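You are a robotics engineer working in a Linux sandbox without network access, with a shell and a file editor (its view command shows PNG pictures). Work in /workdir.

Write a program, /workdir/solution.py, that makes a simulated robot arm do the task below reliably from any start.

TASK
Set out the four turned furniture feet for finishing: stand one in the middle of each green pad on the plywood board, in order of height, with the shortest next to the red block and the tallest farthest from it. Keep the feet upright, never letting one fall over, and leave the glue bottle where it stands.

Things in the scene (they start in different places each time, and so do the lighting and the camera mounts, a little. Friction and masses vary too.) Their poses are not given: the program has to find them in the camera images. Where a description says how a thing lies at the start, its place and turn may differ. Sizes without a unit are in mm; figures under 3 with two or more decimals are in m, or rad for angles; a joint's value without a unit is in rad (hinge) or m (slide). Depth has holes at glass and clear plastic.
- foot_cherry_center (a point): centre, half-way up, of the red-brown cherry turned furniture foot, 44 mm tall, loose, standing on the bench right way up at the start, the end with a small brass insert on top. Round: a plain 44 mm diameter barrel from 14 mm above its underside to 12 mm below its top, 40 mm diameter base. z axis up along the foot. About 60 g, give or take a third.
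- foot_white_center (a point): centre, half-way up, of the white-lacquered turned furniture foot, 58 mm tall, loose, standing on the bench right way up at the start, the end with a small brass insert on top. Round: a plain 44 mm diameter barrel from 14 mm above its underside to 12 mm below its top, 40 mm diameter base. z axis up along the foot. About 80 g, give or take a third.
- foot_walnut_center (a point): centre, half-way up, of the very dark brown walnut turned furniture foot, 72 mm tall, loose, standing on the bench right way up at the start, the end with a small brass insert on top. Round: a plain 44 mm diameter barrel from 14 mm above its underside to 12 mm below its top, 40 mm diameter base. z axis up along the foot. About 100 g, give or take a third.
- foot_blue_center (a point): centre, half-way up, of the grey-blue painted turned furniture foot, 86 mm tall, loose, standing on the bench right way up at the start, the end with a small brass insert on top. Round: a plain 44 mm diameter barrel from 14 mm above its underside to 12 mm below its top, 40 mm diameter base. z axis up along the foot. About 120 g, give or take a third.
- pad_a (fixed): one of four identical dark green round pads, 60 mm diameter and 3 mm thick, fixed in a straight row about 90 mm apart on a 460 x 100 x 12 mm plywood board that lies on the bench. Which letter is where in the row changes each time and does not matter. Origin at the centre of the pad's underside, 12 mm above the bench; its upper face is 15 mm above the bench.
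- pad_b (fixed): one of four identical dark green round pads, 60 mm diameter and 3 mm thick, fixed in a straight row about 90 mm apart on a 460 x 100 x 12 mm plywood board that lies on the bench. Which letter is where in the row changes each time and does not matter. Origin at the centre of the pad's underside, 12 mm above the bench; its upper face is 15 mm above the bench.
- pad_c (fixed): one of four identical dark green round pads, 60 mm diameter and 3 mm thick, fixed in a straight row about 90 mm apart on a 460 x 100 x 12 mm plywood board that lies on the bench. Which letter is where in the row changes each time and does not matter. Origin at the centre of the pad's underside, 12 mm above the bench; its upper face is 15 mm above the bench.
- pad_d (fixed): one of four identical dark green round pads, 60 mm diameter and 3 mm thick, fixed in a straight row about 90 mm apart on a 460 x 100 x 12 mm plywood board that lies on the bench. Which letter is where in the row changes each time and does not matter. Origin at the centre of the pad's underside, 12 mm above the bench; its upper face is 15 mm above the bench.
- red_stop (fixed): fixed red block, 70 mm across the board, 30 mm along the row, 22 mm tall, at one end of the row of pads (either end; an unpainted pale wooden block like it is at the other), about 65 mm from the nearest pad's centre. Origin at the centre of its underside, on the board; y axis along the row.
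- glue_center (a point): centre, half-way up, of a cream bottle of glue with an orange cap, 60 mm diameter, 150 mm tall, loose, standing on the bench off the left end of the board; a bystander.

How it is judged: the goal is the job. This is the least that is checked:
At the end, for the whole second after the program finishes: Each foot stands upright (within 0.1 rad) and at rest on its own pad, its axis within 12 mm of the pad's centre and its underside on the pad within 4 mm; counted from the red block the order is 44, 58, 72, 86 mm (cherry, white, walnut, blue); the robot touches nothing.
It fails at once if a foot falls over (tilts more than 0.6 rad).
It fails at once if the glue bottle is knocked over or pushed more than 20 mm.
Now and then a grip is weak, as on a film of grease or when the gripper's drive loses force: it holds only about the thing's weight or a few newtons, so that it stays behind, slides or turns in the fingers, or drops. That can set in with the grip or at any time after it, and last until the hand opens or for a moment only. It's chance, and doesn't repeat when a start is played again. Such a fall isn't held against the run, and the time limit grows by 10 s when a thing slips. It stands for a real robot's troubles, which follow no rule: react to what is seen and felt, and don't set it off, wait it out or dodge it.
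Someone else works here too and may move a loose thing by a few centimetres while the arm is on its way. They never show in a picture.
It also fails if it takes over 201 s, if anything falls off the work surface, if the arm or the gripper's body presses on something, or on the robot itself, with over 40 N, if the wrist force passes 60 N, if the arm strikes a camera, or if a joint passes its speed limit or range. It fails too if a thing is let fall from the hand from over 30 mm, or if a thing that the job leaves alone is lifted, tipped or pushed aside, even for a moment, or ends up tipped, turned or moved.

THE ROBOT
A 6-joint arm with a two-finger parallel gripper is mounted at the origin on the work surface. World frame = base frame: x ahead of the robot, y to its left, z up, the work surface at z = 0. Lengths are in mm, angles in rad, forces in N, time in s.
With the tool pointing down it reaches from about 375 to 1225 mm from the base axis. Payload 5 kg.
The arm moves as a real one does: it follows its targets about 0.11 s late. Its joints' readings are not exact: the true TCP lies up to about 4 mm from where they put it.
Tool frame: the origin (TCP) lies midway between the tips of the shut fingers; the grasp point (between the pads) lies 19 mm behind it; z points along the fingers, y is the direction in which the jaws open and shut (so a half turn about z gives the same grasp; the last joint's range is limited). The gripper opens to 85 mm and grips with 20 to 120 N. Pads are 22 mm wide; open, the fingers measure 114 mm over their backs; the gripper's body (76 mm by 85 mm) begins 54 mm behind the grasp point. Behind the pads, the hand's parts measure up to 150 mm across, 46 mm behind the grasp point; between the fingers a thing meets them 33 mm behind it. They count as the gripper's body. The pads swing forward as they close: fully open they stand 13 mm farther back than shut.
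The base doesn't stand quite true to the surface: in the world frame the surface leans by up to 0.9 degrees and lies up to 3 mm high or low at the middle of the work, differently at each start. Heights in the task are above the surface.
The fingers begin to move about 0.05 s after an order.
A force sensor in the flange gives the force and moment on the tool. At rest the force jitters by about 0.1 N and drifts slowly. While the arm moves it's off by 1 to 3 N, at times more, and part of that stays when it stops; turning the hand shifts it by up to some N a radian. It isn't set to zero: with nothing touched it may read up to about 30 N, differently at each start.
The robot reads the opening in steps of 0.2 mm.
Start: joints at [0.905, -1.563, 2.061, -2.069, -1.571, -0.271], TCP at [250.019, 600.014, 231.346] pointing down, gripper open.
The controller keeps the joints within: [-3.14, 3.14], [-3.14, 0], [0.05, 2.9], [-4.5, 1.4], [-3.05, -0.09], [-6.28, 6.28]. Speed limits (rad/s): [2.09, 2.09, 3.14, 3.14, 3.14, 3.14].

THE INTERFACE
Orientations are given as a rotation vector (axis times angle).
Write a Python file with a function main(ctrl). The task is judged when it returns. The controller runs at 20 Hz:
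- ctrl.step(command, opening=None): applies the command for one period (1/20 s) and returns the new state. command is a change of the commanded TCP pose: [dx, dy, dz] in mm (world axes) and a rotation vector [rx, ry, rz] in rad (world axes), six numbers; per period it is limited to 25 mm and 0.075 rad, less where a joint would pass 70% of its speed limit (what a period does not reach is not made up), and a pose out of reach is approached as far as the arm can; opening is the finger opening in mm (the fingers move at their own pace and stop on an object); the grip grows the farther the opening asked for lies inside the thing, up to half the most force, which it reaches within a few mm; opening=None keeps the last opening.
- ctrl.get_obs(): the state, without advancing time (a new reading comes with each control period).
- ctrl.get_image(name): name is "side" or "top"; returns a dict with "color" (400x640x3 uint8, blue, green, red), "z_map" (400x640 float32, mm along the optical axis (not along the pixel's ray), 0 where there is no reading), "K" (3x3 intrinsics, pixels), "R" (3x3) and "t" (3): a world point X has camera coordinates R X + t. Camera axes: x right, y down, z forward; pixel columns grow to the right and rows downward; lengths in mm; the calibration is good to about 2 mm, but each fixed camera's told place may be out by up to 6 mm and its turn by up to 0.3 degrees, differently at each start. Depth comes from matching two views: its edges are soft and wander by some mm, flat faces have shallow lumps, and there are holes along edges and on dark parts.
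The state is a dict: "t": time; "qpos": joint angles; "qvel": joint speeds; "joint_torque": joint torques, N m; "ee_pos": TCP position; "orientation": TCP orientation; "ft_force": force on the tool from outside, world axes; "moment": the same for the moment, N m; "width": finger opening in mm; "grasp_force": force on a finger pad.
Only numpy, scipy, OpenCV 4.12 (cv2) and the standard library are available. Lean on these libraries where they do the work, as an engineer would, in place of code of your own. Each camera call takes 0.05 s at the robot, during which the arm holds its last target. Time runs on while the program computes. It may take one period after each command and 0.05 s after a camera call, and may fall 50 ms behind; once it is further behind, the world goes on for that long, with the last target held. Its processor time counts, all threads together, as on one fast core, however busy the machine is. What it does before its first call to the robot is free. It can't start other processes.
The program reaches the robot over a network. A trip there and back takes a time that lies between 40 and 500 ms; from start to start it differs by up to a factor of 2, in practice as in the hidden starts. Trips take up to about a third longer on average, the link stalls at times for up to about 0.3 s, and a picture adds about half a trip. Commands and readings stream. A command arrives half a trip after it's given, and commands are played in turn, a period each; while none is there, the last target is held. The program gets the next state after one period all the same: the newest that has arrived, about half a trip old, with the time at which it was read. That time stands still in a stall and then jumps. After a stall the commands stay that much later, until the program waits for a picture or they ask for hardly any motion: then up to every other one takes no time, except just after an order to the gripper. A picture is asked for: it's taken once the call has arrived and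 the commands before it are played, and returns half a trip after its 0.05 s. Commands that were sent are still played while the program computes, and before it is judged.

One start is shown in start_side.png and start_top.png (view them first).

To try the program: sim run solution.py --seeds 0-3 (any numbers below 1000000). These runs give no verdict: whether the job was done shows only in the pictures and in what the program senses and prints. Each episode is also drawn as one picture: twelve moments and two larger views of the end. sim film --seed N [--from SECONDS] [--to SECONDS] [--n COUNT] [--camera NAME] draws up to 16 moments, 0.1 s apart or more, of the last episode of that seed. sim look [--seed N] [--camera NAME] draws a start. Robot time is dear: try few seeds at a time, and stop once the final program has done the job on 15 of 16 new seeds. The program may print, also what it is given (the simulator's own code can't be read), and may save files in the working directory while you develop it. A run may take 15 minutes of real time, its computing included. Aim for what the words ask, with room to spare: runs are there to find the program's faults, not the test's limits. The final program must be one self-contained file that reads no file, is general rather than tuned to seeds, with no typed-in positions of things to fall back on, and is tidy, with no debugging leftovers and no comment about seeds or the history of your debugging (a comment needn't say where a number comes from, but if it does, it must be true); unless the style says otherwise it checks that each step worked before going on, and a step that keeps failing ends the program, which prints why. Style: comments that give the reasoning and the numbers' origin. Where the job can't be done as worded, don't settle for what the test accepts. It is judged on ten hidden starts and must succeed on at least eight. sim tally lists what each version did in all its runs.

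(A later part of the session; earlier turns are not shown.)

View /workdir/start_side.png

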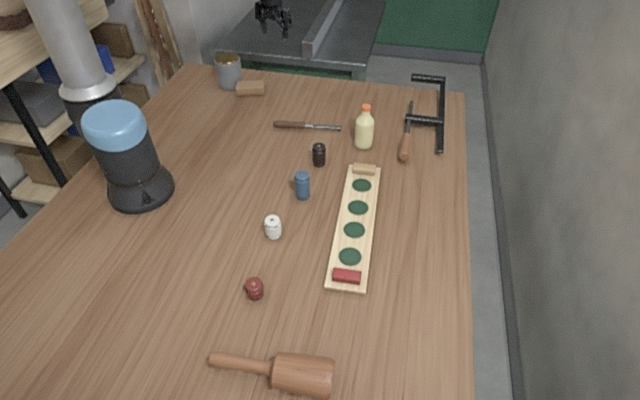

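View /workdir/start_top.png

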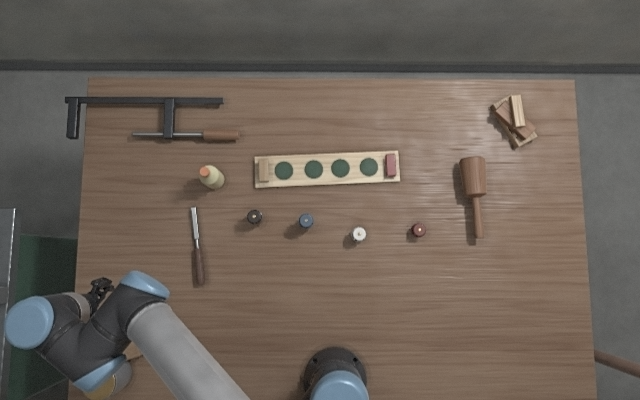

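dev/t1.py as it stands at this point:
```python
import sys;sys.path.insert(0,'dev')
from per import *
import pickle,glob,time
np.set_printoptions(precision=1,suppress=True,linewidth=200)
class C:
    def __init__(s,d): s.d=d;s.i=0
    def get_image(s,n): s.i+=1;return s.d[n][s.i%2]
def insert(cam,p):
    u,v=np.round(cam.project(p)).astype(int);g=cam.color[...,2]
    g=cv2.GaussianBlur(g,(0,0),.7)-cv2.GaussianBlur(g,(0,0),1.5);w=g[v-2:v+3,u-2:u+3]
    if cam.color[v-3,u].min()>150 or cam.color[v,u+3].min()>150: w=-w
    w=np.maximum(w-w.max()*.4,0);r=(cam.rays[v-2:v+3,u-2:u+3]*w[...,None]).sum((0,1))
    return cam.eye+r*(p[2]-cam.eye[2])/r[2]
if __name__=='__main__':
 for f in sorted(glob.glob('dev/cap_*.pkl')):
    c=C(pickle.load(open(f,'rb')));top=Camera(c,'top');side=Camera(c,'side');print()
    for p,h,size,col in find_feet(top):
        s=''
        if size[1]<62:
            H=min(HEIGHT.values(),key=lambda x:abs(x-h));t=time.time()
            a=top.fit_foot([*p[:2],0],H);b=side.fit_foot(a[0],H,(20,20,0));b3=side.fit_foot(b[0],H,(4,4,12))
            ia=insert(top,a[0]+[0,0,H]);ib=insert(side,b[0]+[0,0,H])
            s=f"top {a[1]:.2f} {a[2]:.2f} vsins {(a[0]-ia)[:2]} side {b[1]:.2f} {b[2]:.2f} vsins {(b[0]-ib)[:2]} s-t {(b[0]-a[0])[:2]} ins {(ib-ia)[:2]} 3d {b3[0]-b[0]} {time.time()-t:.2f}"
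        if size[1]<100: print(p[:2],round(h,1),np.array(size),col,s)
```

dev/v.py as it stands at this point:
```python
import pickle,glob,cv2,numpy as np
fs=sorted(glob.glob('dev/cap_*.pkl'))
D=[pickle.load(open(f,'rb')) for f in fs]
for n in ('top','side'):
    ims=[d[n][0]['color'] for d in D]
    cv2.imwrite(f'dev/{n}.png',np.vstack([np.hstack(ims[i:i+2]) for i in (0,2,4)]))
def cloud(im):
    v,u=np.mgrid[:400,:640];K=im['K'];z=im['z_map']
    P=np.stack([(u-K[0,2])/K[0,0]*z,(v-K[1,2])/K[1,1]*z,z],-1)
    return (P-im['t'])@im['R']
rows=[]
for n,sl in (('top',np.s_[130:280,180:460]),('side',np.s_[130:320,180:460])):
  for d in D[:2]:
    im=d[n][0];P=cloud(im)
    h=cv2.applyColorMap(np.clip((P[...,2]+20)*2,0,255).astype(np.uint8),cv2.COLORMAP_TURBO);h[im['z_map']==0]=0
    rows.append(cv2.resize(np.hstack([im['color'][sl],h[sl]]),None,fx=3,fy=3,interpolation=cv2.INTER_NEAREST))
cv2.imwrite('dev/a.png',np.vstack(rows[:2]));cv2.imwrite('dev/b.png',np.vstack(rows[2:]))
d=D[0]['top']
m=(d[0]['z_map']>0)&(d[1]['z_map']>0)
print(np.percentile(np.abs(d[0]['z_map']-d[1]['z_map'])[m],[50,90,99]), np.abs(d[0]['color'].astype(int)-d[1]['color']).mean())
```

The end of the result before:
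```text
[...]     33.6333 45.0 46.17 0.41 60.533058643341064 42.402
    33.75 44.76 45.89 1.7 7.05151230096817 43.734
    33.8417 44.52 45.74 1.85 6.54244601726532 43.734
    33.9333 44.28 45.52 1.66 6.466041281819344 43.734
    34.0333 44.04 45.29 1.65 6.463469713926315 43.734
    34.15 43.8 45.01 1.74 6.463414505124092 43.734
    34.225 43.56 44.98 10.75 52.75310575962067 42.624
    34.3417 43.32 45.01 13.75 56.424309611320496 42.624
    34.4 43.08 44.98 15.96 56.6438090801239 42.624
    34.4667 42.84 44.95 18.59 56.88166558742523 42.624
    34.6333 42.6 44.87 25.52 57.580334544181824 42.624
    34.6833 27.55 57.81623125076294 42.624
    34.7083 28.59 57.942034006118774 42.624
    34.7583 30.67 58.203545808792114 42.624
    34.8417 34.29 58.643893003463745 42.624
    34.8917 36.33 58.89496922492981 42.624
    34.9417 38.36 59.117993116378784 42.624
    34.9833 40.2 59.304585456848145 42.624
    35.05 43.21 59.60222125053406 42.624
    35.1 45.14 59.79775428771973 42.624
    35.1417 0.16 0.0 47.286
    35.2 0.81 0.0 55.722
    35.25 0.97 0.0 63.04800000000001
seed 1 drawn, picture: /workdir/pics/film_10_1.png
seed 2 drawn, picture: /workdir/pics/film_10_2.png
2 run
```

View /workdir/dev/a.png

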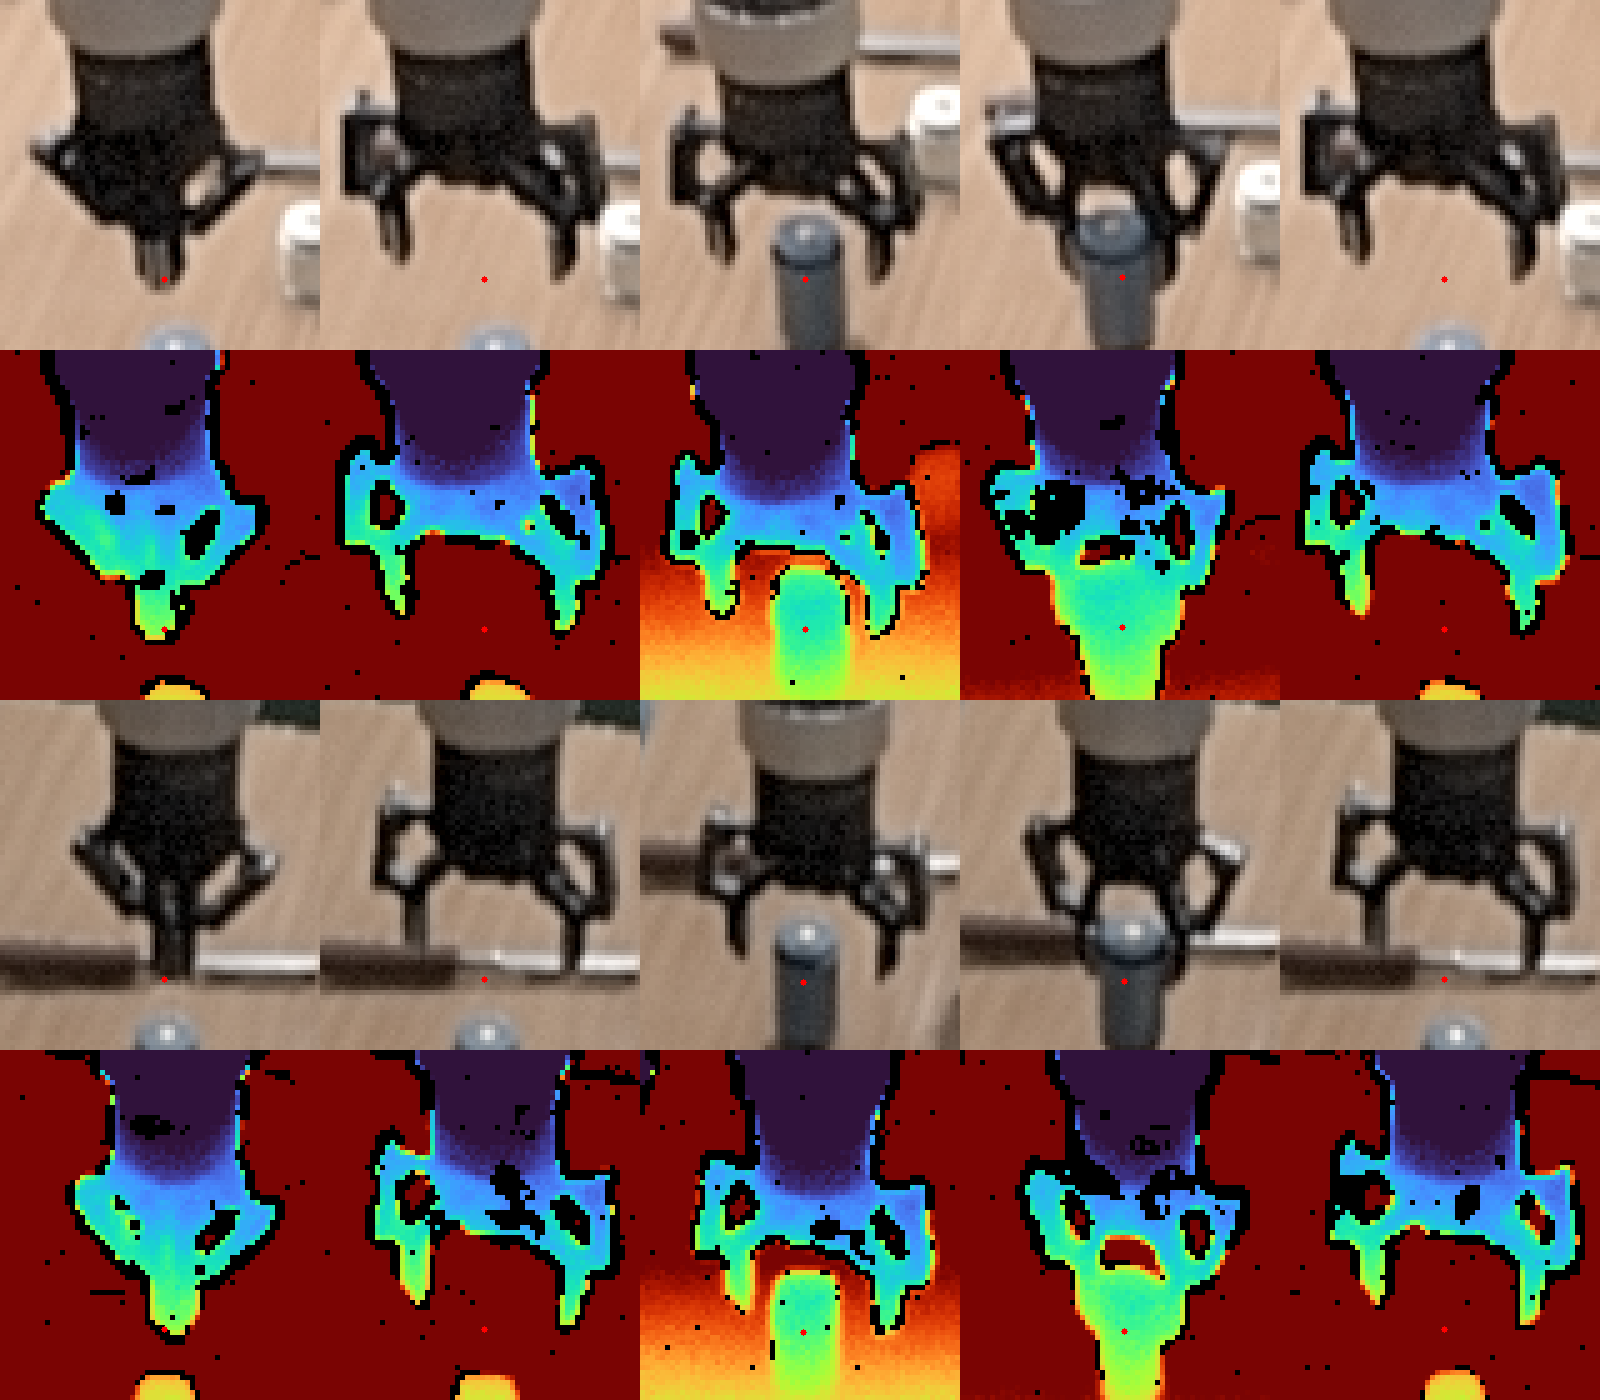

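```bash
cd /workdir; cat > dev/t2.py <<'E'
import sys;sys.path.insert(0,'dev')
from t1 import *
for f in sorted(glob.glob('dev/h_*.pkl')):
    d=pickle.load(open(f,'rb'));c=C(d);side=Camera(c,'side');top=Camera(c,'top');print()
    f=[x for x in find_feet(top) if x[2][1]<55 and 80<x[1]<92][0][0];b=side.fit_foot([*f[:2],0],86,(20,20,0))[0]
    print('before',b,insert(side,b+[0,0,86]))
    for k,(im,o) in enumerate(d['shots']):
        side.depth=np.where(im['z_map']>0,im['z_map'],np.nan);side.color=im['color'].astype(np.float32)
        tcp=side.lean.inv().apply(o['ee_pos']-PIVOT-[0,0,side.rise])+PIVOT
        P=side.points().reshape(-1,3)-tcp;P=side.lean.apply(P[np.isfinite(P[:,0])]);P=P[np.hypot(P[:,0],P[:,1])<70]
        s=''
        for z in range(90,250,15):
            q=P[(P[:,2]>z)&(P[:,2]<z+15)]
            if len(q)<10: continue
            r=least_squares(lambda x:np.hypot(*(q[:,:2]-x[:2]).T)-x[2],[0,0,40],loss='soft_l1',f_scale=2)
            s+=f'{z}:{r.x}'
        if k in(1,2,3):print(s)
        if k==3: print('held',side.fit_foot(b+[0,0,60],86,(8,8,20)),tcp)
        if k==4: b=side.fit_foot(b,86)[0];print('after',b-tcp,insert(side,b+[0,0,86])-tcp)
E
python3 dev/t2.py
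```

```text

before [450.5 120.3   0. ] [449.8 120.   86. ]
90:[  4.2 223.4 238.9]105:[ -0.  119.  136.5]120:[ 0.5 -3.8 34.9]135:[ 0.7 -4.6 35.3]150:[ 0.9 -3.3 36. ]165:[ 1.3 -1.6 40.1]180:[ 2.3 -3.6 42.8]195:[ 2.3 -4.7 41.7]210:[ 1.  -2.7 42.7]225:[ 0.8 -2.  43.7]240:[-1.7  5.8 50.7]
90:[  0.1 150.8 165.9]105:[ -1.6 126.7 143.4]120:[-1.1 -0.2 36.6]135:[-0.2 -1.5 36.2]150:[-0.1 -1.  36.9]165:[-2.   1.1 42.2]180:[-0.4 -0.9 45.1]195:[-2.1  1.2 46.7]210:[-0.9 -3.1 42.3]225:[-1.4 -2.4 43.5]240:[-0.2 -2.8 43.7]
90:[  4.6 139.1 152.1]105:[-1.5 24.7 47.2]120:[ 0.9  4.9 39.2]135:[ 0.6 -2.4 35.8]150:[-0.3 -2.9 35.9]165:[-0.7 -3.4 38.9]180:[ 0.2 -4.6 42.6]195:[-2.9  3.7 50.2]210:[ 0.9 -0.4 44.8]225:[ 1.1 -1.7 43.9]240:[ 0.8 -3.7 42.2]
held (array([445.7, 120.3,  60.4]), np.float64(0.7721076692853656), np.float64(0.05192062684467861)) [445.4 126.  103.7]
after [   1.7   -5.8 -132. ] [ -3.2   1.9 -46. ]

before [486.  270.5   0. ] [487.7 270.7  86. ]
90:[  1.4 114.8 125.2]105:[  9.9 169.6 179.8]120:[ 3.2 14.4 44.2]135:[ 5.1  2.8 36.2]150:[ 3.8  2.  36.4]165:[ 1.5  6.2 42. ]180:[ 5.2 -2.2 39.8]195:[ 3.5  4.3 44.6]210:[ 4.5  3.9 44. ]225:[ 4.1  4.5 45.4]240:[ 2.7 12.3 52.6]
90:[  3.9 163.9 173.3]105:[  5.3 121.3 131.5]120:[ 6.5  3.6 33.6]135:[ 6.5  3.6 36.2]150:[ 5.3  0.7 33.9]165:[ 3.9  2.3 37.3]180:[ 4.7  0.7 42.2]195:[ 4.2  6.6 47.9]210:[ 4.3  3.2 45.3]225:[ 3.   2.7 45.2]240:[ 2.5  3.2 45.4]
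90:[ -0.5 126.5 136.8]105:[ 5.4 24.7 41.9]120:[ 7.7  0.5 31.6]135:[ 6.2  1.7 34.6]150:[ 6.   0.3 34.2]165:[ 1.6  8.2 42.9]180:[ 3.9  2.6 44. ]195:[ 4.9 -0.1 42.8]210:[ 3.2  3.4 44.8]225:[ 3.5  3.4 45. ]240:[ 4.9  0.9 42.7]
held (array([490.8, 272.9,  58.2]), np.float64(0.6783971738575691), np.float64(0.1716189360498783)) [486.1 268.8 109.2]
after [   4.5    2.3 -129.7] [  6.8   2.2 -43.7]
```

```bash
cd /workdir; cat > solution.py <<'E'
"""Stand four turned feet on the green pads, shortest next to the red block.

The top camera surveys the bench while the arm is parked. The side camera, which the
arm hardly hides, watches during the work: it finds the wrist (this takes out the
cameras' and the joints' errors), notices a thing that has been moved, and shows how
far a foot has slid in the fingers. Every foot is lowered until the pad is felt.

Lengths are in mm. Positions are in the bench frame: the world as the top camera sees
it, levelled so that the bench is z = 0.
"""
from dataclasses import dataclass

import cv2
import numpy as np
from scipy import ndimage
from scipy.optimize import least_squares, linear_sum_assignment
from scipy.spatial import cKDTree
from scipy.spatial.transform import Rotation

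# ---- Sizes from the task's description ----
HEIGHT = {"cherry": 44.0, "white": 58.0, "walnut": 72.0, "blue": 86.0}  # from the red block on
RADIUS = 22.0
BOARD_TOP, PAD_TOP, BLOCK_TOP = 12.0, 15.0, 34.0
PAD_RADIUS, PAD_PITCH, PAD_TO_BLOCK = 30.0, 90.0, 65.0
BOTTLE_RADIUS, BOTTLE_HEIGHT = 30.0, 150.0
TIME_LIMIT = 201.0
PERIOD = 0.05

# ---- Measured in the cameras' pictures ----
# Each foot's log(red/green), log(blue/green) and log(green / the bench's green).
TINT = {"cherry": (0.37, -0.08, -0.45), "white": (0.02, -0.03, 0.6),
        "walnut": (0.08, -0.06, -0.6), "blue": (-0.09, 0.09, -0.05)}
# Round parts of the hand: from, to (above the TCP) and radius.
WRIST = ((128, 160, 36.0), (185, 235, 44.0))
# The part of the bench in which things are looked for: its middle and half its size.
MIDDLE = np.array([620.0, 0.0, 0.0])
EXTENT = np.array([330.0, 600.0])

# ---- Chosen ----
OPEN = 72.0       # 14 mm of play on each side of the barrel
FIRM = 41.3       # the grip grows by about 24 N per mm inside the barrel: this gives nearly 60 N
LIGHT = 43.6      # for setting down: the foot should slide before the wrist is overloaded
TRAVEL = 180.0    # TCP height that clears the bottle
HOVER = 120.0     # TCP height that clears the tallest foot standing on a pad
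# Heights of a carried foot's underside. The first keeps a drop short, yet lets a dropped
# foot fall clear of the moving fingers; the others clear the other feet and the bottle.
CARRY = (58.0, 120.0, 175.0)
ROOM = 20.0       # sideways clearance beyond which nothing is gained
CENTRED = 5.0     # a foot farther than this from its pad's centre is set again
ATTEMPTS = 5      # per foot
UP = np.array([0.0, 0.0, 1.0])


class Failure(Exception):
    """The job can't go on."""


class Upset(Exception):
    """A step didn't go as planned; the bench has to be surveyed again."""


def at(xy, z):
    return np.array([xy[0], xy[1], z], float)


# ======================================================================== seeing

class Camera:
    """A fixed camera, with its pose levelled on the bench, and its latest picture."""

    def __init__(self, ctrl, name):
        self.ctrl, self.name = ctrl, name
        shot = self.look(2)
        self.K = shot["K"]
        v, u = np.indices(self.depth.shape)
        pixels = np.stack([u, v, np.ones_like(u)], -1) @ np.linalg.inv(self.K).T
        self.axes, self.eye = shot["R"].T, -shot["R"].T @ shot["t"]
        self.rays = pixels @ self.axes.T

        p = self.points(np.s_[::3, ::3]).reshape(-1, 3) - MIDDLE
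        p = p[np.all(np.abs(p) < [300, 450, 30], axis=1)]
        if len(p) < 500:
            raise Failure(f"the {name} camera doesn't see the bench")
        A = np.c_[p[:, :2], np.ones(len(p))]
        keep = np.ones(len(p), bool)
        for band in (12, 8, 6, 6):  # narrowing, to shed the board and the tools
            plane = np.linalg.lstsq(A[keep], p[keep, 2], rcond=None)[0]
            keep = np.abs(A @ plane - p[:, 2]) < band
        self.lean, self.rise = np.array([plane[1], -plane[0], 0.0]), plane[2]
        level = Rotation.from_rotvec(-self.lean).as_matrix()
        self.axes = level @ self.axes
        self.eye = level @ (self.eye - MIDDLE - self.rise * UP) + MIDDLE
        self.rays = pixels @ self.axes.T

    def look(self, count=1):
        """Take pictures and keep their mean; depth is NaN where there is no reading."""
        shots = [self.ctrl.get_image(self.name) for _ in range(count)]
        z = np.array([s["z_map"] for s in shots])
        seen = (z > 0).sum(0)
        self.depth = np.where(seen > 0, z.sum(0) / np.maximum(seen, 1), np.nan)
        self.color = np.mean([s["color"] for s in shots], 0, dtype=np.float32) + 1
        return shots[-1]

    def points(self, where=np.s_[:, :]):
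        return self.eye + self.rays[where] * self.depth[where][..., None]

    def on_plane(self, where, z):
        """Where the pixels' rays meet a level plane; sharper than going by depth."""
        rays = self.rays[where]
        return self.eye + rays * ((z - self.eye[2]) / rays[..., 2:])

    def heights(self):
        """Height above the bench for each pixel, smoothed; 0 outside the work area."""
        p = self.points()
        z = np.where(np.all(np.abs(p - MIDDLE)[..., :2] < EXTENT, -1), p[..., 2], 0)
        z = z.astype(np.float32)
        z = np.where(np.isnan(self.depth), cv2.dilate(z, np.ones((3, 3))), z)
        return cv2.medianBlur(z, 5)

    def window(self, lo, hi):
        """The part of the picture that shows a box."""
        corners = np.stack(np.meshgrid(*zip(lo, hi)), -1).reshape(-1, 3)
        c = (corners - self.eye) @ self.axes @ self.K.T
        u, v = np.clip(c[:, :2] / c[:, 2:], 0, None).astype(int).T
        return np.s_[v.min():v.max() + 2, u.min():u.max() + 2]

    def compare(self, bases, height, radius):
        """Cast rays at an upright cylinder on each base and hold them against the depth.

        Returns pixel counts: those that agree, those that see through the cylinder, and
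        all. Nearer readings count as neither, since something may stand in front.
        """
        win = self.window(bases.min(0) - [radius, radius, 0],
                          bases.max(0) + [radius, radius, height])
        ok = np.isfinite(self.depth[win])
        d, z = self.rays[win][ok].astype(np.float32), self.depth[win][ok].astype(np.float32)
        o = (self.eye - bases).astype(np.float32)
        a = (d[:, :2] ** 2).sum(1) + 1e-9
        mid = -(o[:, :1] * d[:, 0] + o[:, 1:2] * d[:, 1]) / a
        miss = o[:, :1] * d[:, 1] - o[:, 1:2] * d[:, 0]
        half = np.sqrt(np.maximum(radius ** 2 - miss ** 2 / a, 0) / a)
        enter = np.maximum(mid - half, (height - o[:, 2:]) / d[:, 2])
        hit = enter < np.minimum(mid + half, -o[:, 2:] / d[:, 2])
        gap = z - enter
        agree = np.exp(-0.5 * (gap / 7) ** 2) * hit  # 7 mm: about twice the depth's noise
        through = np.clip((gap - 10) / 15, 0, 1) * hit
        return agree.sum(1), through.sum(1), np.maximum(hit.sum(1), 1)

    def fit_cylinder(self, base, height, reach, radius=RADIUS):
        """The best base within reach (x, y, z) of a guess, and the shares of pixels that
        agree with it (about 0.75 for a foot in full view) and see through it (0.15)."""
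        best = np.array(base, float)
        for step, span in ((4.0, reach), (1.5, np.minimum(reach, 4.5))):
            grid = np.meshgrid(*[np.arange(-s, s + 0.1, step) for s in span])
            bases = best + np.stack(grid, -1).reshape(-1, 3)
            agree, through, area = self.compare(bases, height, radius)
            score = (agree - through) / area.mean()
            weight = np.exp((score - score.max()) / 0.02)
            best = weight @ bases / weight.sum()
        agree, through, area = self.compare(best[None], height, radius)
        return best, (agree / area)[0], (through / area)[0]

    def find_wrist(self, tcp):
        """The xy of the hand's axis, from circles fitted to its round parts; or None."""
        p = self.points(self.window(tcp + [-70, -70, 120], tcp + [70, 70, 240])).reshape(-1, 3) - tcp
        radius = np.select([(p[:, 2] > lo) & (p[:, 2] < hi) for lo, hi, _ in WRIST],
                           [r for _, _, r in WRIST], np.nan)
        near = np.abs(np.hypot(p[:, 0], p[:, 1]) - radius) < 20
        if near.sum() < 150:
            return None
        p, radius = p[near, :2], radius[near]
        fit = least_squares(lambda c: np.hypot(*(p - c).T) - radius, [0.0, 0.0],
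                            loss="cauchy", f_scale=3)
        return tcp[:2] + fit.x if np.median(np.abs(fit.fun)) < 4 else None

    def find_pads(self):
        """Centres of the green discs at pad height; plywood and bench are redder than green."""
        green = cv2.blur(self.color[..., 1] / self.color[..., 2], (3, 3)) > 1.02
        mask = ndimage.binary_opening(green & (np.abs(self.heights() - PAD_TOP) < 9))
        pads = []
        for blob in blobs(ndimage.binary_fill_holes(mask), 80):
            xy = self.on_plane(blob, PAD_TOP)[:, :2].astype(np.float32)
            centre, size, _ = cv2.minAreaRect(xy)
            if 48 < min(size) and max(size) < 72:
                pads.append(cv2.fitEllipse(cv2.convexHull(xy))[0])
        return np.reshape(pads, (-1, 2))

    def find_insert(self, centre):
        """The xy of the brass insert, a spot unlike its surroundings, near a foot's top.

        Depth edges wander by some mm, the spot doesn't. Without one the guess stands.
        """
        win = self.window(centre - [24, 24, 0], centre + [24, 24, 0])
        xy = self.on_plane(win, centre[2])[..., :2]
        patch = self.color[win]
        spot = cv2.GaussianBlur(patch, (0, 0), 0.7) - cv2.medianBlur(patch, 5)
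        spot = np.linalg.norm(spot, axis=-1) * (np.linalg.norm(xy - centre[:2], axis=-1) < 9)
        if spot.max() < 10:
            return centre[:2]
        return np.average(xy.reshape(-1, 2), 0, np.maximum(spot - spot.max() / 2, 0).ravel())


def blobs(mask, least):
    """Pixel indices of each connected region of at least so many pixels."""
    labels, _ = ndimage.label(mask)
    return [b for b in ndimage.value_indices(labels, ignore_value=0).values() if len(b[0]) >= least]


@dataclass
class Thing:
    """An upright cylinder: a foot or the bottle."""
    base: np.ndarray
    height: float
    radius: float = RADIUS

    def outline(self):
        a = np.linspace(0, 2 * np.pi, 16, endpoint=False)
        return self.base + np.c_[self.radius * np.cos(a), self.radius * np.sin(a),
                                 np.full(16, self.height)]


class Scene:
    """What is known of the bench: pads, feet, bottle and clutter."""

    def __init__(self, ctrl):
        self.top, self.side = Camera(ctrl, "top"), Camera(ctrl, "side")
        self.pads = dict(zip(HEIGHT, self.order_pads(self.top.find_pads())))

        # Both cameras see the pads, which brings the side camera into the top one's frame.
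        pads, seen = np.array(list(self.pads.values())), self.side.find_pads()
        gap, nearest = cKDTree(pads).query(seen)
        if not np.any(gap < 30):
            raise Failure("the side camera doesn't find the pads")
        self.side_shift = np.median((pads[nearest[gap < 30]] - seen[gap < 30]), 0)
        self.side.eye[:2] += self.side_shift
        self.feet, self.bottle, self.clutter = {}, None, None

    def order_pads(self, pads):
        """Sort the pads, starting from the red block."""
        if len(pads) != 4:
            raise Failure(f"found {len(pads)} green pads instead of 4")
        along = np.linalg.svd(pads - pads.mean(0))[2][0]
        pads = pads[np.argsort(pads @ along)]
        if np.any(np.abs(np.diff(pads @ along) - PAD_PITCH) > 20):
            raise Failure("the green pads don't form the row described")
        redness = []
        for end in (pads[0] - PAD_TO_BLOCK * along, pads[-1] + PAD_TO_BLOCK * along):
            patch = self.top.color[self.top.window(at(end - 6, BLOCK_TOP), at(end + 6, BLOCK_TOP))]
            redness.append(np.median(patch[..., 2] / patch[..., 1]))
        if max(redness) < 1.15 * min(redness):  # measured: red about 1.7, pale wood 1.15
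            raise Failure("can't tell which end of the board has the red block")
        return pads if redness[0] > redness[1] else pads[::-1]

    @property
    def row(self):
        """Unit vector along the board."""
        d = self.pads["blue"] - self.pads["cherry"]
        return d / np.linalg.norm(d)

    def support(self, xy):
        """Height of what a foot at xy stands on: a pad, the board or the bench."""
        pads = np.array(list(self.pads.values()))
        if np.linalg.norm(pads - xy, axis=1).min() < PAD_RADIUS:
            return PAD_TOP
        d = xy - pads.mean(0)
        on_board = abs(d @ self.row) < 230 and abs(d @ [-self.row[1], self.row[0]]) < 50
        return BOARD_TOP if on_board else 0.0

    def survey(self):
        """Find the loose things in the top camera's picture; the arm must be out of it."""
        top, z = self.top, self.top.heights()
        bench_green = np.median(top.color[..., 1][(z != 0) & (np.abs(z) < 5)])
        candidates, self.bottle = [], None
        for blob in blobs(z > 28, 50):
            p = top.on_plane(blob, z[blob][:, None])
            size = cv2.minAreaRect(p[:, :2].astype(np.float32))[1]
            peak = np.percentile(p[:, 2], 75)
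            flat = np.abs(p[:, 2] - peak) < 8
            xy = p[flat, :2].mean(0)
            if 125 < p[:, 2].max() < 170 and max(size) < 100:
                base = top.fit_cylinder(at(xy, 0), 100, (20, 20, 0), BOTTLE_RADIUS)[0]
                self.bottle = Thing(base, BOTTLE_HEIGHT, BOTTLE_RADIUS)
            elif peak < 110 and 25 < min(size) and max(size) < 58:
                b, g, r = np.median(top.color[blob][flat], 0)
                tint = np.log([r / g, b / g, g / bench_green])
                height = np.median(p[flat, 2]) - self.support(xy)
                # Squared misfit, each term scaled by how much it varies between pictures.
                candidates.append((xy, [
                    ((height - HEIGHT[n]) / 3) ** 2 + (((tint - TINT[n]) / [0.07, 0.06, 0.3]) ** 2).sum()
                    for n in HEIGHT]))
        misfit = np.reshape([m for _, m in candidates], (-1, 4))
        self.feet = {}
        for i, j in zip(*linear_sum_assignment(np.minimum(misfit, 20))):
            if misfit[i, j] < 20:
                name, xy = list(HEIGHT)[j], candidates[i][0]
                base = top.fit_cylinder(at(xy, self.support(xy)), HEIGHT[name], (8, 8, 0))[0]
                base[:2] = top.find_insert(base + HEIGHT[name] * UP)
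                self.feet[name] = Thing(base, HEIGHT[name])

        # All else that stands up from the bench; anything above 200 mm is the arm.
        where = tuple(2 * i for i in np.nonzero((z[::2, ::2] > 7) & (z[::2, ::2] < 200)))
        self.clutter = top.on_plane(where, z[where][:, None])
        for thing in self.things():
            apart = np.linalg.norm(self.clutter[:, :2] - thing.base[:2], axis=1)
            self.clutter = self.clutter[(apart > thing.radius + 10) | (self.clutter[:, 2] < 8)]

    def things(self, but=None):
        feet = [foot for name, foot in self.feet.items() if name != but]
        return feet + [self.bottle] * (self.bottle is not None)

    def obstacles(self, but):
        """Points (x, y, top) on everything other than the foot named."""
        return np.vstack([self.clutter] + [t.outline() for t in self.things(but)])

    def has_moved(self, thing):
        """Whether the side camera's picture contradicts the thing's known place."""
        height = min(thing.height, 100)  # the bottle narrows above this
        base, agree, through = self.side.fit_cylinder(thing.base, height, (24, 24, 0), thing.radius)
        return through > 0.35 or (agree > 0.5 and np.linalg.norm(base - thing.base) > 7)

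    def off_pad(self, name):
        return np.linalg.norm(self.feet[name].base[:2] - self.pads[name])


# ====================================================================== planning

def grasp_height(height):
    """TCP height above a foot's underside: the top stays 12 mm short of the palm (52 mm
    behind the TCP), and the fingertips stay clear of the bench."""
    return max(height - 40.0, 9.0)


def clearance(obstacles, xy, jaw, z, opening, held=None):
    """Least sideways gap, up to ROOM, between the hand and the obstacles at each pose.

    jaw is the direction in which the jaws open. The hand is a stack of boxes (half
    width, half length along the jaws, underside above the TCP) after the description.
    """
    boxes = [(12, opening / 2 + 15, 3), (20, opening / 2 + 25, 35), (20, 75, 52), (45, 45, 73)]
    if held is not None:
        boxes.append((RADIUS, RADIUS, -held))
    xy, jaw = np.broadcast_to(xy, (len(jaw), 2)), np.asarray(jaw)[:, None]
    near = np.all((obstacles[:, :2] > xy.min(0) - 110) & (obstacles[:, :2] < xy.max(0) + 110), 1)
    gap = np.full(len(jaw), ROOM)
    for half_width, half_length, underside in boxes:
        p = obstacles[near & (obstacles[:, 2] > z + underside - 7)]  # 7 mm for height errors
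        if len(p):
            dx, dy = p[:, 0] - xy[:, :1], p[:, 1] - xy[:, 1:]
            along = np.abs(dx * np.cos(jaw) + dy * np.sin(jaw)) - half_length
            across = np.abs(dy * np.cos(jaw) - dx * np.sin(jaw)) - half_width
            gap = np.minimum(gap, np.maximum(along, across).min(1))
    return gap


def best_jaw(obstacles, xy, z, liked):
    """The jaw direction with the most room for the open hand, near the one liked."""
    turn = np.radians(np.arange(-90, 91, 10))
    gap = clearance(obstacles, xy, liked + turn, z, OPEN)
    i = np.argmax(gap - 3 * np.abs(turn))
    return liked + turn[i], gap[i]


@dataclass
class Plan:
    name: str
    pick_jaw: float
    route: list  # (xy, jaw) to go to in turn; the last is over the pad
    carry: float
    gap: float
    cost: float


def plan_move(scene, name):
    """Choose jaw directions and a route with at most one corner, as low as possible."""
    foot, pad, obstacles = scene.feet[name], scene.pads[name], scene.obstacles(name)
    start, held = foot.base[:2], grasp_height(foot.height)
    # Jaws across the board keep away from the neighbours and show the foot to the side camera.
    across = np.arctan2(scene.row[1], scene.row[0]) % np.pi - np.pi / 2
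    pick_jaw, pick_gap = best_jaw(obstacles, start, foot.base[2] + held, across)
    place_jaw, place_gap = best_jaw(obstacles[obstacles[:, 2] > PAD_TOP + 7], pad, PAD_TOP + held, across)
    gap = min(pick_gap, place_gap)

    lo, hi = np.minimum(start, pad) - 120, np.maximum(start, pad) + 121
    vias = np.mgrid[lo[0]:hi[0]:40, lo[1]:hi[1]:40].reshape(2, -1).T
    vias = np.vstack([(start + pad) / 2, vias[np.linalg.norm(vias, axis=1) > 400]])  # within reach
    first, second = np.linalg.norm(vias - start, axis=1), np.linalg.norm(pad - vias, axis=1)
    via_jaws = pick_jaw + (place_jaw - pick_jaw) * first / (first + second + 1e-6)
    s = np.linspace(0, 1, 20)
    paths = np.concatenate([start + s[:, None] * (vias - start)[:, None],
                            vias[:, None] + s[:, None] * (pad - vias)[:, None]], 1)
    # A foot that is dropped stays upright best on the bare bench, so the way over other
    # things, above all the tall ones, counts as longer; a corner costs time.
    weight = np.ones(paths.shape[:2])
    for least, extra in ((0, 2), (BLOCK_TOP + 5, 10)):
        under = cKDTree(obstacles[obstacles[:, 2] > least, :2])
        weight += extra * (under.query(paths, distance_upper_bound=35)[0] < 35)
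    cost = first * weight[:, :20].mean(1) + second * weight[:, 20:].mean(1)
    cost[1:] += 80

    for level, carry in enumerate(CARRY):
        tall = obstacles[obstacles[:, 2] > carry - 7]
        ends = clearance(tall, [start, pad], [pick_jaw, place_jaw], carry + held, 2 * RADIUS, held)
        for i in np.argsort(cost):
            jaws = np.r_[pick_jaw + s * (via_jaws[i] - pick_jaw), via_jaws[i] + s * (place_jaw - via_jaws[i])]
            room = clearance(tall, paths[i], jaws, carry + held, 2 * RADIUS, held).min()
            if room >= max(ends.min() - 3, 4):
                route = [(vias[i], via_jaws[i])] * int(i > 0) + [(pad, place_jaw)]
                # Tight and high moves wait, as they may get easier once other feet are gone.
                return Plan(name, pick_jaw, route, carry, gap, cost[i] + 1000 * level + 100 * (ROOM - gap))
    raise Failure(f"no free way to carry the {name} foot")


# ======================================================================== moving

def pointing_down(jaw):
    """The tool's orientation with the jaws opening in the direction given."""
    return Rotation.from_euler("xz", [np.pi, jaw + np.pi / 2])


class Arm:
    """Streams smooth moves, given in the bench frame."""

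    def __init__(self, ctrl, scene):
        self.ctrl, self.obs = ctrl, ctrl.get_obs()
        top, side = scene.top, scene.side
        self.lean = Rotation.from_rotvec((top.lean + side.lean) / 2)
        # The bench is within 3 mm of z = 0, the cameras may be out by twice that.
        rise = np.clip(0.4 * (top.rise + side.rise) / 2, -3, 3)
        self.origin = MIDDLE + rise * UP
        # Where the hand is seen, less where the joints put it; at first both cameras' mean.
        self.offset = at(scene.side_shift / 2, 0)
        self.target = self.obs["ee_pos"].copy()
        self.turn = Rotation.from_rotvec(self.obs["orientation"])
        self.home = self.pos, self.lean.inv() * self.turn

    @property
    def pos(self):
        """The commanded TCP position."""
        return self.lean.inv().apply(self.target - self.origin) + MIDDLE + self.offset

    @property
    def holding(self):
        return self.obs["width"] > FIRM + 0.6 or self.obs["grasp_force"] > 3

    def step(self, shift=(0, 0, 0), twist=(0, 0, 0), opening=None):
        self.target = self.target + shift
        self.turn = Rotation.from_rotvec(twist) * self.turn
        self.obs = self.ctrl.step(np.r_[shift, twist], opening)

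    def move(self, pos, turn=None, speed=350.0, carrying=False):
        """Go straight to a pose on a cosine ramp that peaks at the speed given (mm/s).

        Stops if something is struck or the foot being carried is lost.
        """
        shift = self.lean.apply(pos - self.offset - MIDDLE) + self.origin - self.target
        twist = np.zeros(3) if turn is None else (self.lean * turn * self.turn.inv()).as_rotvec()
        length, angle = np.linalg.norm(shift), np.linalg.norm(twist)
        # At most 1.1 rad/s, well inside the joints' limits, and about 1.2 m/s^2.
        duration = max(np.pi / 2 * max(length / speed, angle / 1.1), np.sqrt(length / 240), 0.15)
        ramp = np.diff(1 - np.cos(np.linspace(0, np.pi, int(duration / PERIOD) + 2))) / 2
        force = self.obs["ft_force"]
        for share in ramp:
            self.step(share * shift, share * twist)
            # The sensor is off by up to some N from moving and turning alone.
            struck = shift[2] < -length / 2 and np.linalg.norm(self.obs["ft_force"] - force) > 15
            if struck and not carrying:
                raise Upset("the hand met something on its way down")
            if carrying and not self.holding:
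                for brake in (0.7, 0.4, 0.15):
                    self.step(brake * share * shift)
                raise Upset("the foot slipped out of the fingers")
            if struck:
                return

    def wait_for(self, done, timeout=3.0):
        """Hold still until the (late) readings satisfy done; tells whether they did."""
        for _ in range(int(timeout / PERIOD)):
            self.step()
            if done(self.obs):
                return True
        return False

    def settle(self):
        if not self.wait_for(lambda o: np.linalg.norm(o["ee_pos"] - self.target) < 0.5):
            self.target = self.obs["ee_pos"].copy()
            self.turn = Rotation.from_rotvec(self.obs["orientation"])
            raise Upset("the arm didn't reach its target")

    def look(self, camera, count=1):
        """A picture waits for the commands before it; the pause lets the arm catch up."""
        for _ in range(4):
            self.step()
        camera.look(count)
        self.obs = self.ctrl.get_obs()

    def ramp_fingers(self, start, end, per_period):
        for opening in np.linspace(start, end, int(abs(end - start) / per_period) + 2):
            self.step(opening=opening)

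    def rise(self):
        if self.pos[2] < TRAVEL:
            self.move(at(self.pos, TRAVEL))

    def park(self):
        self.rise()
        self.move(*self.home, speed=450)

    def touch_down(self, lowest):
        """Sink until the held foot is felt to land; tells whether it did.

        Contact builds up at about 22 N/mm and the readings come late, so the target
        never leads the last reading by more than 1 mm, whatever the link does.
        """
        rest = []
        for _ in range(4):
            self.step()
            rest.append(self.obs["ft_force"][2])
        deadline = self.obs["t"] + 15
        while self.obs["t"] < deadline and self.holding:
            if self.obs["ft_force"][2] - np.mean(rest) > 2.5:
                self.step((self.obs["ee_pos"][2] - self.target[2]) * UP)  # take the load off
                return True
            if self.pos[2] < lowest:
                break
            lead = self.obs["ee_pos"][2] - self.target[2]
            self.step(-np.clip(1.0 - lead, 0, 0.25) * UP)
        return False


# ======================================================================= the job

class Job:
    def __init__(self, ctrl):
        self.scene = Scene(ctrl)
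        self.arm = Arm(ctrl, self.scene)

    def say(self, text):
        print(f"{self.arm.obs['t']:6.1f} s  {text}")

    def survey(self):
        """Park and look from above, until all four feet are found standing."""
        self.arm.park()
        for _ in range(3):
            self.arm.look(self.scene.top, 2)
            self.scene.survey()
            if len(self.scene.feet) == len(HEIGHT):
                return
        missing = [name for name in HEIGHT if name not in self.scene.feet]
        raise Failure(f"not found standing: {', '.join(missing)}")

    def calibrate(self):
        """Update the hand's offset from the side camera's latest picture."""
        tcp = self.arm.pos
        seen = self.scene.side.find_wrist(tcp)
        if seen is not None:
            self.arm.offset[:2] += seen - tcp[:2]

    def check_unmoved(self, but=None):
        """Nothing within the hand's reach, or due to be passed, may have been moved."""
        if any(self.scene.has_moved(thing) for thing in self.scene.things(but)):
            raise Upset("something has been moved")

    def pick(self, plan):
        arm, side, foot = self.arm, self.scene.side, self.scene.feet[plan.name]
        arm.step(opening=OPEN)
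        arm.rise()
        arm.move(at(foot.base, TRAVEL), pointing_down(plan.pick_jaw))
        arm.move(at(foot.base, HOVER))
        arm.look(side)
        self.calibrate()
        self.check_unmoved()
        arm.move(at(foot.base, HOVER))
        arm.move(foot.base + grasp_height(foot.height) * UP, speed=120)
        arm.look(side)
        if self.scene.has_moved(foot):
            raise Upset("the foot has been moved")
        # Slowly over the last part, in case one finger arrives first.
        arm.ramp_fingers(OPEN, 54, 5)
        arm.ramp_fingers(54, FIRM, 1)
        arm.wait_for(lambda o: o["grasp_force"] > 40, timeout=1.2)
        if abs(arm.obs["width"] - 2 * RADIUS) > 2.2 or arm.obs["grasp_force"] < 10:
            self.let_go()
            raise Upset("the grip is poor")

    def slide_in_hand(self, foot):
        """Look at the held foot and tell how far it has slid down in the fingers."""
        self.arm.look(self.scene.side)
        if not self.arm.holding:
            raise Upset("the foot slipped out of the fingers")
        expected = self.arm.pos - grasp_height(foot.height) * UP
        base, agree, _ = self.scene.side.fit_cylinder(expected - 16 * UP, foot.height, (4, 4, 20))
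        slide = expected[2] - base[2]
        return slide if agree > 0.3 and slide > 5 else 0.0  # less is within the fit's error

    def set_down(self, foot, xy, surface, slide):
        """Lower the held foot onto the surface and let go."""
        arm = self.arm
        nominal = surface + grasp_height(foot.height)
        landing = nominal + slide
        arm.move(at(xy, arm.pos[2]), carrying=True)
        arm.move(at(xy, min(landing + 22, arm.pos[2])), speed=120, carrying=True)
        arm.step(opening=LIGHT)
        arm.move(at(xy, min(landing + (6 if slide else 3), arm.pos[2])), speed=40, carrying=True)
        arm.wait_for(lambda o: o["ee_pos"][2] - arm.target[2] < 0.3, timeout=1.2)
        # By 5 mm below the nominal height the foot must be down, felt or not: a weak grip
        # lets it slide up in the fingers without any force.
        felt = arm.touch_down(nominal - 5)
        self.let_go()
        return felt

    def let_go(self):
        self.arm.ramp_fingers(LIGHT, 48, 1)
        self.arm.step(opening=OPEN)
        if not self.arm.wait_for(lambda o: o["width"] > OPEN - 3):
            raise Failure("the gripper doesn't open")

    def transfer(self, plan):
        arm, scene = self.arm, self.scene
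        foot, pad = scene.feet[plan.name], scene.pads[plan.name]
        self.pick(plan)
        z = plan.carry + grasp_height(foot.height)
        arm.move(at(foot.base, z), speed=120, carrying=True)
        slide = self.slide_in_hand(foot)
        if slide > 8 or any(scene.has_moved(thing) for thing in scene.things(but=plan.name)):
            self.set_down(foot, foot.base, foot.base[2], slide)
            raise Upset("the foot slid in the fingers" if slide > 8 else "something has been moved")
        for xy, jaw in plan.route:
            arm.move(at(xy, z), pointing_down(jaw), speed=200, carrying=True)
        slide = self.slide_in_hand(foot)
        self.calibrate()
        felt = self.set_down(foot, pad, PAD_TOP, slide)
        foot.base = at(pad, PAD_TOP)
        arm.rise()
        if not felt:
            raise Upset("the foot wasn't felt to land")

    def run(self):
        arm, scene = self.arm, self.scene
        attempts = dict.fromkeys(HEIGHT, 0)
        scene.survey()
        if len(scene.feet) < len(HEIGHT):
            self.survey()
        surveyed = True
        while True:
            todo = [name for name in HEIGHT if scene.off_pad(name) > CENTRED]
            if not todo and surveyed:
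                break
            if not todo:
                self.survey()
                surveyed = True
                continue
            if arm.obs["t"] > TIME_LIMIT - 22:
                raise Failure(f"no time left to centre: {', '.join(todo)}")
            plan = min((plan_move(scene, name) for name in todo), key=lambda p: p.cost)
            if plan.gap < 3:
                raise Failure(f"no room for the fingers at the {plan.name} foot or its pad")
            attempts[plan.name] += 1
            if attempts[plan.name] > ATTEMPTS:
                raise Failure(f"the {plan.name} foot isn't placed after {ATTEMPTS} attempts")
            try:
                self.transfer(plan)
                self.say(f"{plan.name}: set down")
                surveyed = False
            except Upset as upset:
                self.say(f"{plan.name}: {upset}")
                self.survey()
                surveyed = True
        self.say("done; mm from the pads' centres: "
                 + ", ".join(f"{name} {scene.off_pad(name):.1f}" for name in HEIGHT))


def main(ctrl):
    try:
        Job(ctrl).run()
    except (Failure, Upset) as why:
        print(f"stopped: {why}")
E
cat > dev/t3.py <<'E'
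import sys;sys.path.insert(0,'.')
from solution import *
import pickle,glob,time
np.set_printoptions(precision=1,suppress=True,linewidth=200)
class C:
    def __init__(s,d): s.d=d;s.i=0
    def get_image(s,n): s.i+=1;return s.d[n][s.i%2]
for f in sorted(glob.glob('dev/cap_*.pkl')):
    t=time.time();s=Scene(C(pickle.load(open(f,'rb'))));s.survey();print('\n',time.time()-t,s.side_shift,len(s.side.find_pads()),np.array(list(s.pads.values())).ravel(),len(s.clutter))
    for n,x in list(s.feet.items())+[('b',s.bottle)]:
        b,a,th=s.side.fit_cylinder(x.base,min(x.height,100),(24,24,0),x.radius);print(n,x.base,b-x.base,round(a,2),round(th,2))
    todo=list(HEIGHT)
    while todo:
        t=time.time();p=min((plan_move(s,n) for n in todo),key=lambda p:p.cost);print(p.name,round(np.degrees(p.pick_jaw)),[(x,round(np.degrees(j))) for x,j in p.route],p.carry,round(p.gap),round(p.cost),round(time.time()-t,2))
        todo.remove(p.name);s.feet[p.name].base=at(s.pads[p.name],15)
E
python3 dev/t3.py
```

```text

 0.3817448616027832 [-3.  -4.1] 4 [ 684.7 -113.9  677.1  -21.2  670.2   66.2  662.7  157.8] 2430
cherry [ 568.6 -221.7    0. ] [-1.8 -2.3  0. ] 0.76 0.13
blue [508.4  86.    0. ] [-2.7 -1.   0. ] 0.79 0.12
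white [479.5 291.6   0. ] [1.2 2.7 0. ] 0.75 0.14
walnut [ 444.1 -114.6    0. ] [-1.4 -0.1  0. ] 0.8 0.1
b [609.1 390.1   0. ] [2.4 2.  0. ] 0.73 0.07
cherry 5 [(array([ 684.7, -113.9]), 5)] 58.0 20 380 0.03
blue 5 [(array([662.7, 157.8]), 5)] 58.0 20 442 0.03
walnut 5 [(array([670.2,  66.2]), 5)] 58.0 20 492 0.03
white 5 [(array([479.5, -21.2]), 5), (array([677.1, -21.2]), 5)] 58.0 20 780 0.02

 0.2775442600250244 [-7.2 11.6] 4 [682.8   3.5 668.5  93.8 653.5 182.4 639.4 269. ] 2375
cherry [ 538.8 -295.8    0. ] [-0.5  2.1  0. ] 0.76 0.12
white [487.9 300.1   0. ] [-2.6  1.4  0. ] 0.71 0.16
walnut [ 466.2 -163.3    0. ] [1.1 0.9 0. ] 0.78 0.12
blue [442.  131.8   0. ] [1.4 0.  0. ] 0.78 0.12
b [647.  445.1   0. ] [ 2.1 -0.5  0. ] 0.74 0.07
blue 9 [(array([639.4, 269. ]), 9)] 58.0 20 517 0.03
white 9 [(array([567.9, 133.8]), 9), (array([668.5,  93.8]), 9)] 58.0 20 623 0.02
walnut 9 [(array([546.2, 116.7]), 9), (array([653.5, 182.4]), 9)] 58.0 20 702 0.02
cherry -41 [(array([682.8,   3.5]), 9)] 58.0 5 2110 0.01

 0.24088335037231445 [-2.4 -3.7] 3 [ 632.8  108.5  651.4   17.5  670.4  -69.3  688.2 -152.4] 2410
white [ 570.5 -171.7    0. ] [0.6 2.4 0. ] 0.77 0.13
cherry [554.6 -19.4   0. ] [2.4 0.1 0. ] 0.7 0.17
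blue [485.2 266.2   0. ] [-1.7  0.2  0. ] 0.74 0.14
walnut [ 407.1 -167.3    0. ] [ 0.7 -0.7  0. ] 0.78 0.12
b [605.2 352.2   0. ] [1.6 2.3 0. ] 0.75 0.05
walnut 12 [(array([ 447.1, -127.3]), 12), (array([670.4, -69.3]), 12)] 58.0 20 546 0.03
white 12 [(array([450.5,  68.3]), 12), (array([651.4,  17.5]), 12)] 58.0 20 1305 0.03
blue 12 [(array([445.2, -72.4]), 12), (array([ 688.2, -152.4]), 12)] 58.0 20 1044 0.02
cherry -18 [(array([554.6,  60.6]), -4), (array([632.8, 108.5]), 12)] 58.0 5 2013 0.01

 0.20957303047180176 [ 5.8 -0.7] 1 [652.4 -82.7 655.4   3.  658.5  88.1 661.6 185.1] 2510
white [ 596.5 -229.2    0. ] [-0.9  0.3  0. ] 0.77 0.12
cherry [509.1   0.7   0. ] [-1.3  0.3  0. ] 0.77 0.12
walnut [ 443.7 -178.     0. ] [ 0.5 -0.8  0. ] 0.81 0.1
blue [439.8 214.8   0. ] [-1.3  1.4  0. ] 0.72 0.15
b [627.9 460.2   0. ] [-1.7  1.2  0. ] 0.74 0.05
blue -2 [(array([661.6, 185.1]), -2)] 58.0 20 503 0.03
white -2 [(array([ 516.5, -109.2]), -2), (array([655.4,   3. ]), -2)] 58.0 20 617 0.03
walnut -2 [(array([443.7,  62. ]), -2), (array([658.5,  88.1]), -2)] 58.0 20 829 0.02
cherry -22 [(array([652.4, -82.7]), -2)] 58.0 14 1055 0.01

 0.2454831600189209 [1.5 5.3] 4 [605.6 182.9 625.5  90.3 644.    6.4 664.5 -85.8] 2402
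walnut [521.1  -4.3   0. ] [1.4 0.1 0. ] 0.79 0.12
white [496.8 -98.6   0. ] [-1.2 -2.3  0. ] 0.78 0.12
blue [427.8 338.6   0. ] [-1.2  1.1  0. ] 0.81 0.07
cherry [426.1  32.8   0. ] [1.9 2.2 0. ] 0.74 0.14
b [561.7 403.2   0. ] [-0.7  0.4  0. ] 0.72 0.07
walnut 12 [(array([644. ,   6.4]), 12)] 58.0 20 327 0.03
white 12 [(array([456.8, -18.6]), 12), (array([625.5,  90.3]), 12)] 58.0 20 551 0.02
blue 12 [(array([ 587.8, -125.8]), 12), (array([664.5, -85.8]), 12)] 58.0 20 969 0.02
cherry -58 [(array([605.6, 182.9]), 12)] 58.0 9 1550 0.01

 0.18997836112976074 [ 1.3 -1.9] 4 [ 654.7 -102.   656.3  -15.7  657.9   76.7  659.   173.4] 2434
walnut [ 542.5 -177.7    0. ] [ 1.4 -0.5  0. ] 0.77 0.13
white [ 517.3 -251.3    0. ] [0.8 1.4 0. ] 0.77 0.12
cherry [488.7 283.6   0. ] [-2.6 -2.5  0. ] 0.72 0.11
blue [471.1 179.6   0. ] [-1.1 -1.8  0. ] 0.8 0.1
b [657.8 387.1   0. ] [-1.7  1.2  0. ] 0.75 0.05
blue -1 [(array([659. , 173.4]), -1)] 58.0 20 357 0.03
walnut -1 [(array([542.5,  62.3]), -1), (array([657.9,  76.7]), -1)] 58.0 20 647 0.02
white -1 [(array([ 477.3, -171.3]), -1), (array([656.3, -15.7]), -1)] 58.0 20 656 0.02
cherry -31 [(array([568.7, -62. ]), -7), (array([ 654.7, -102. ]), -1)] 58.0 12 1569 0.01
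```

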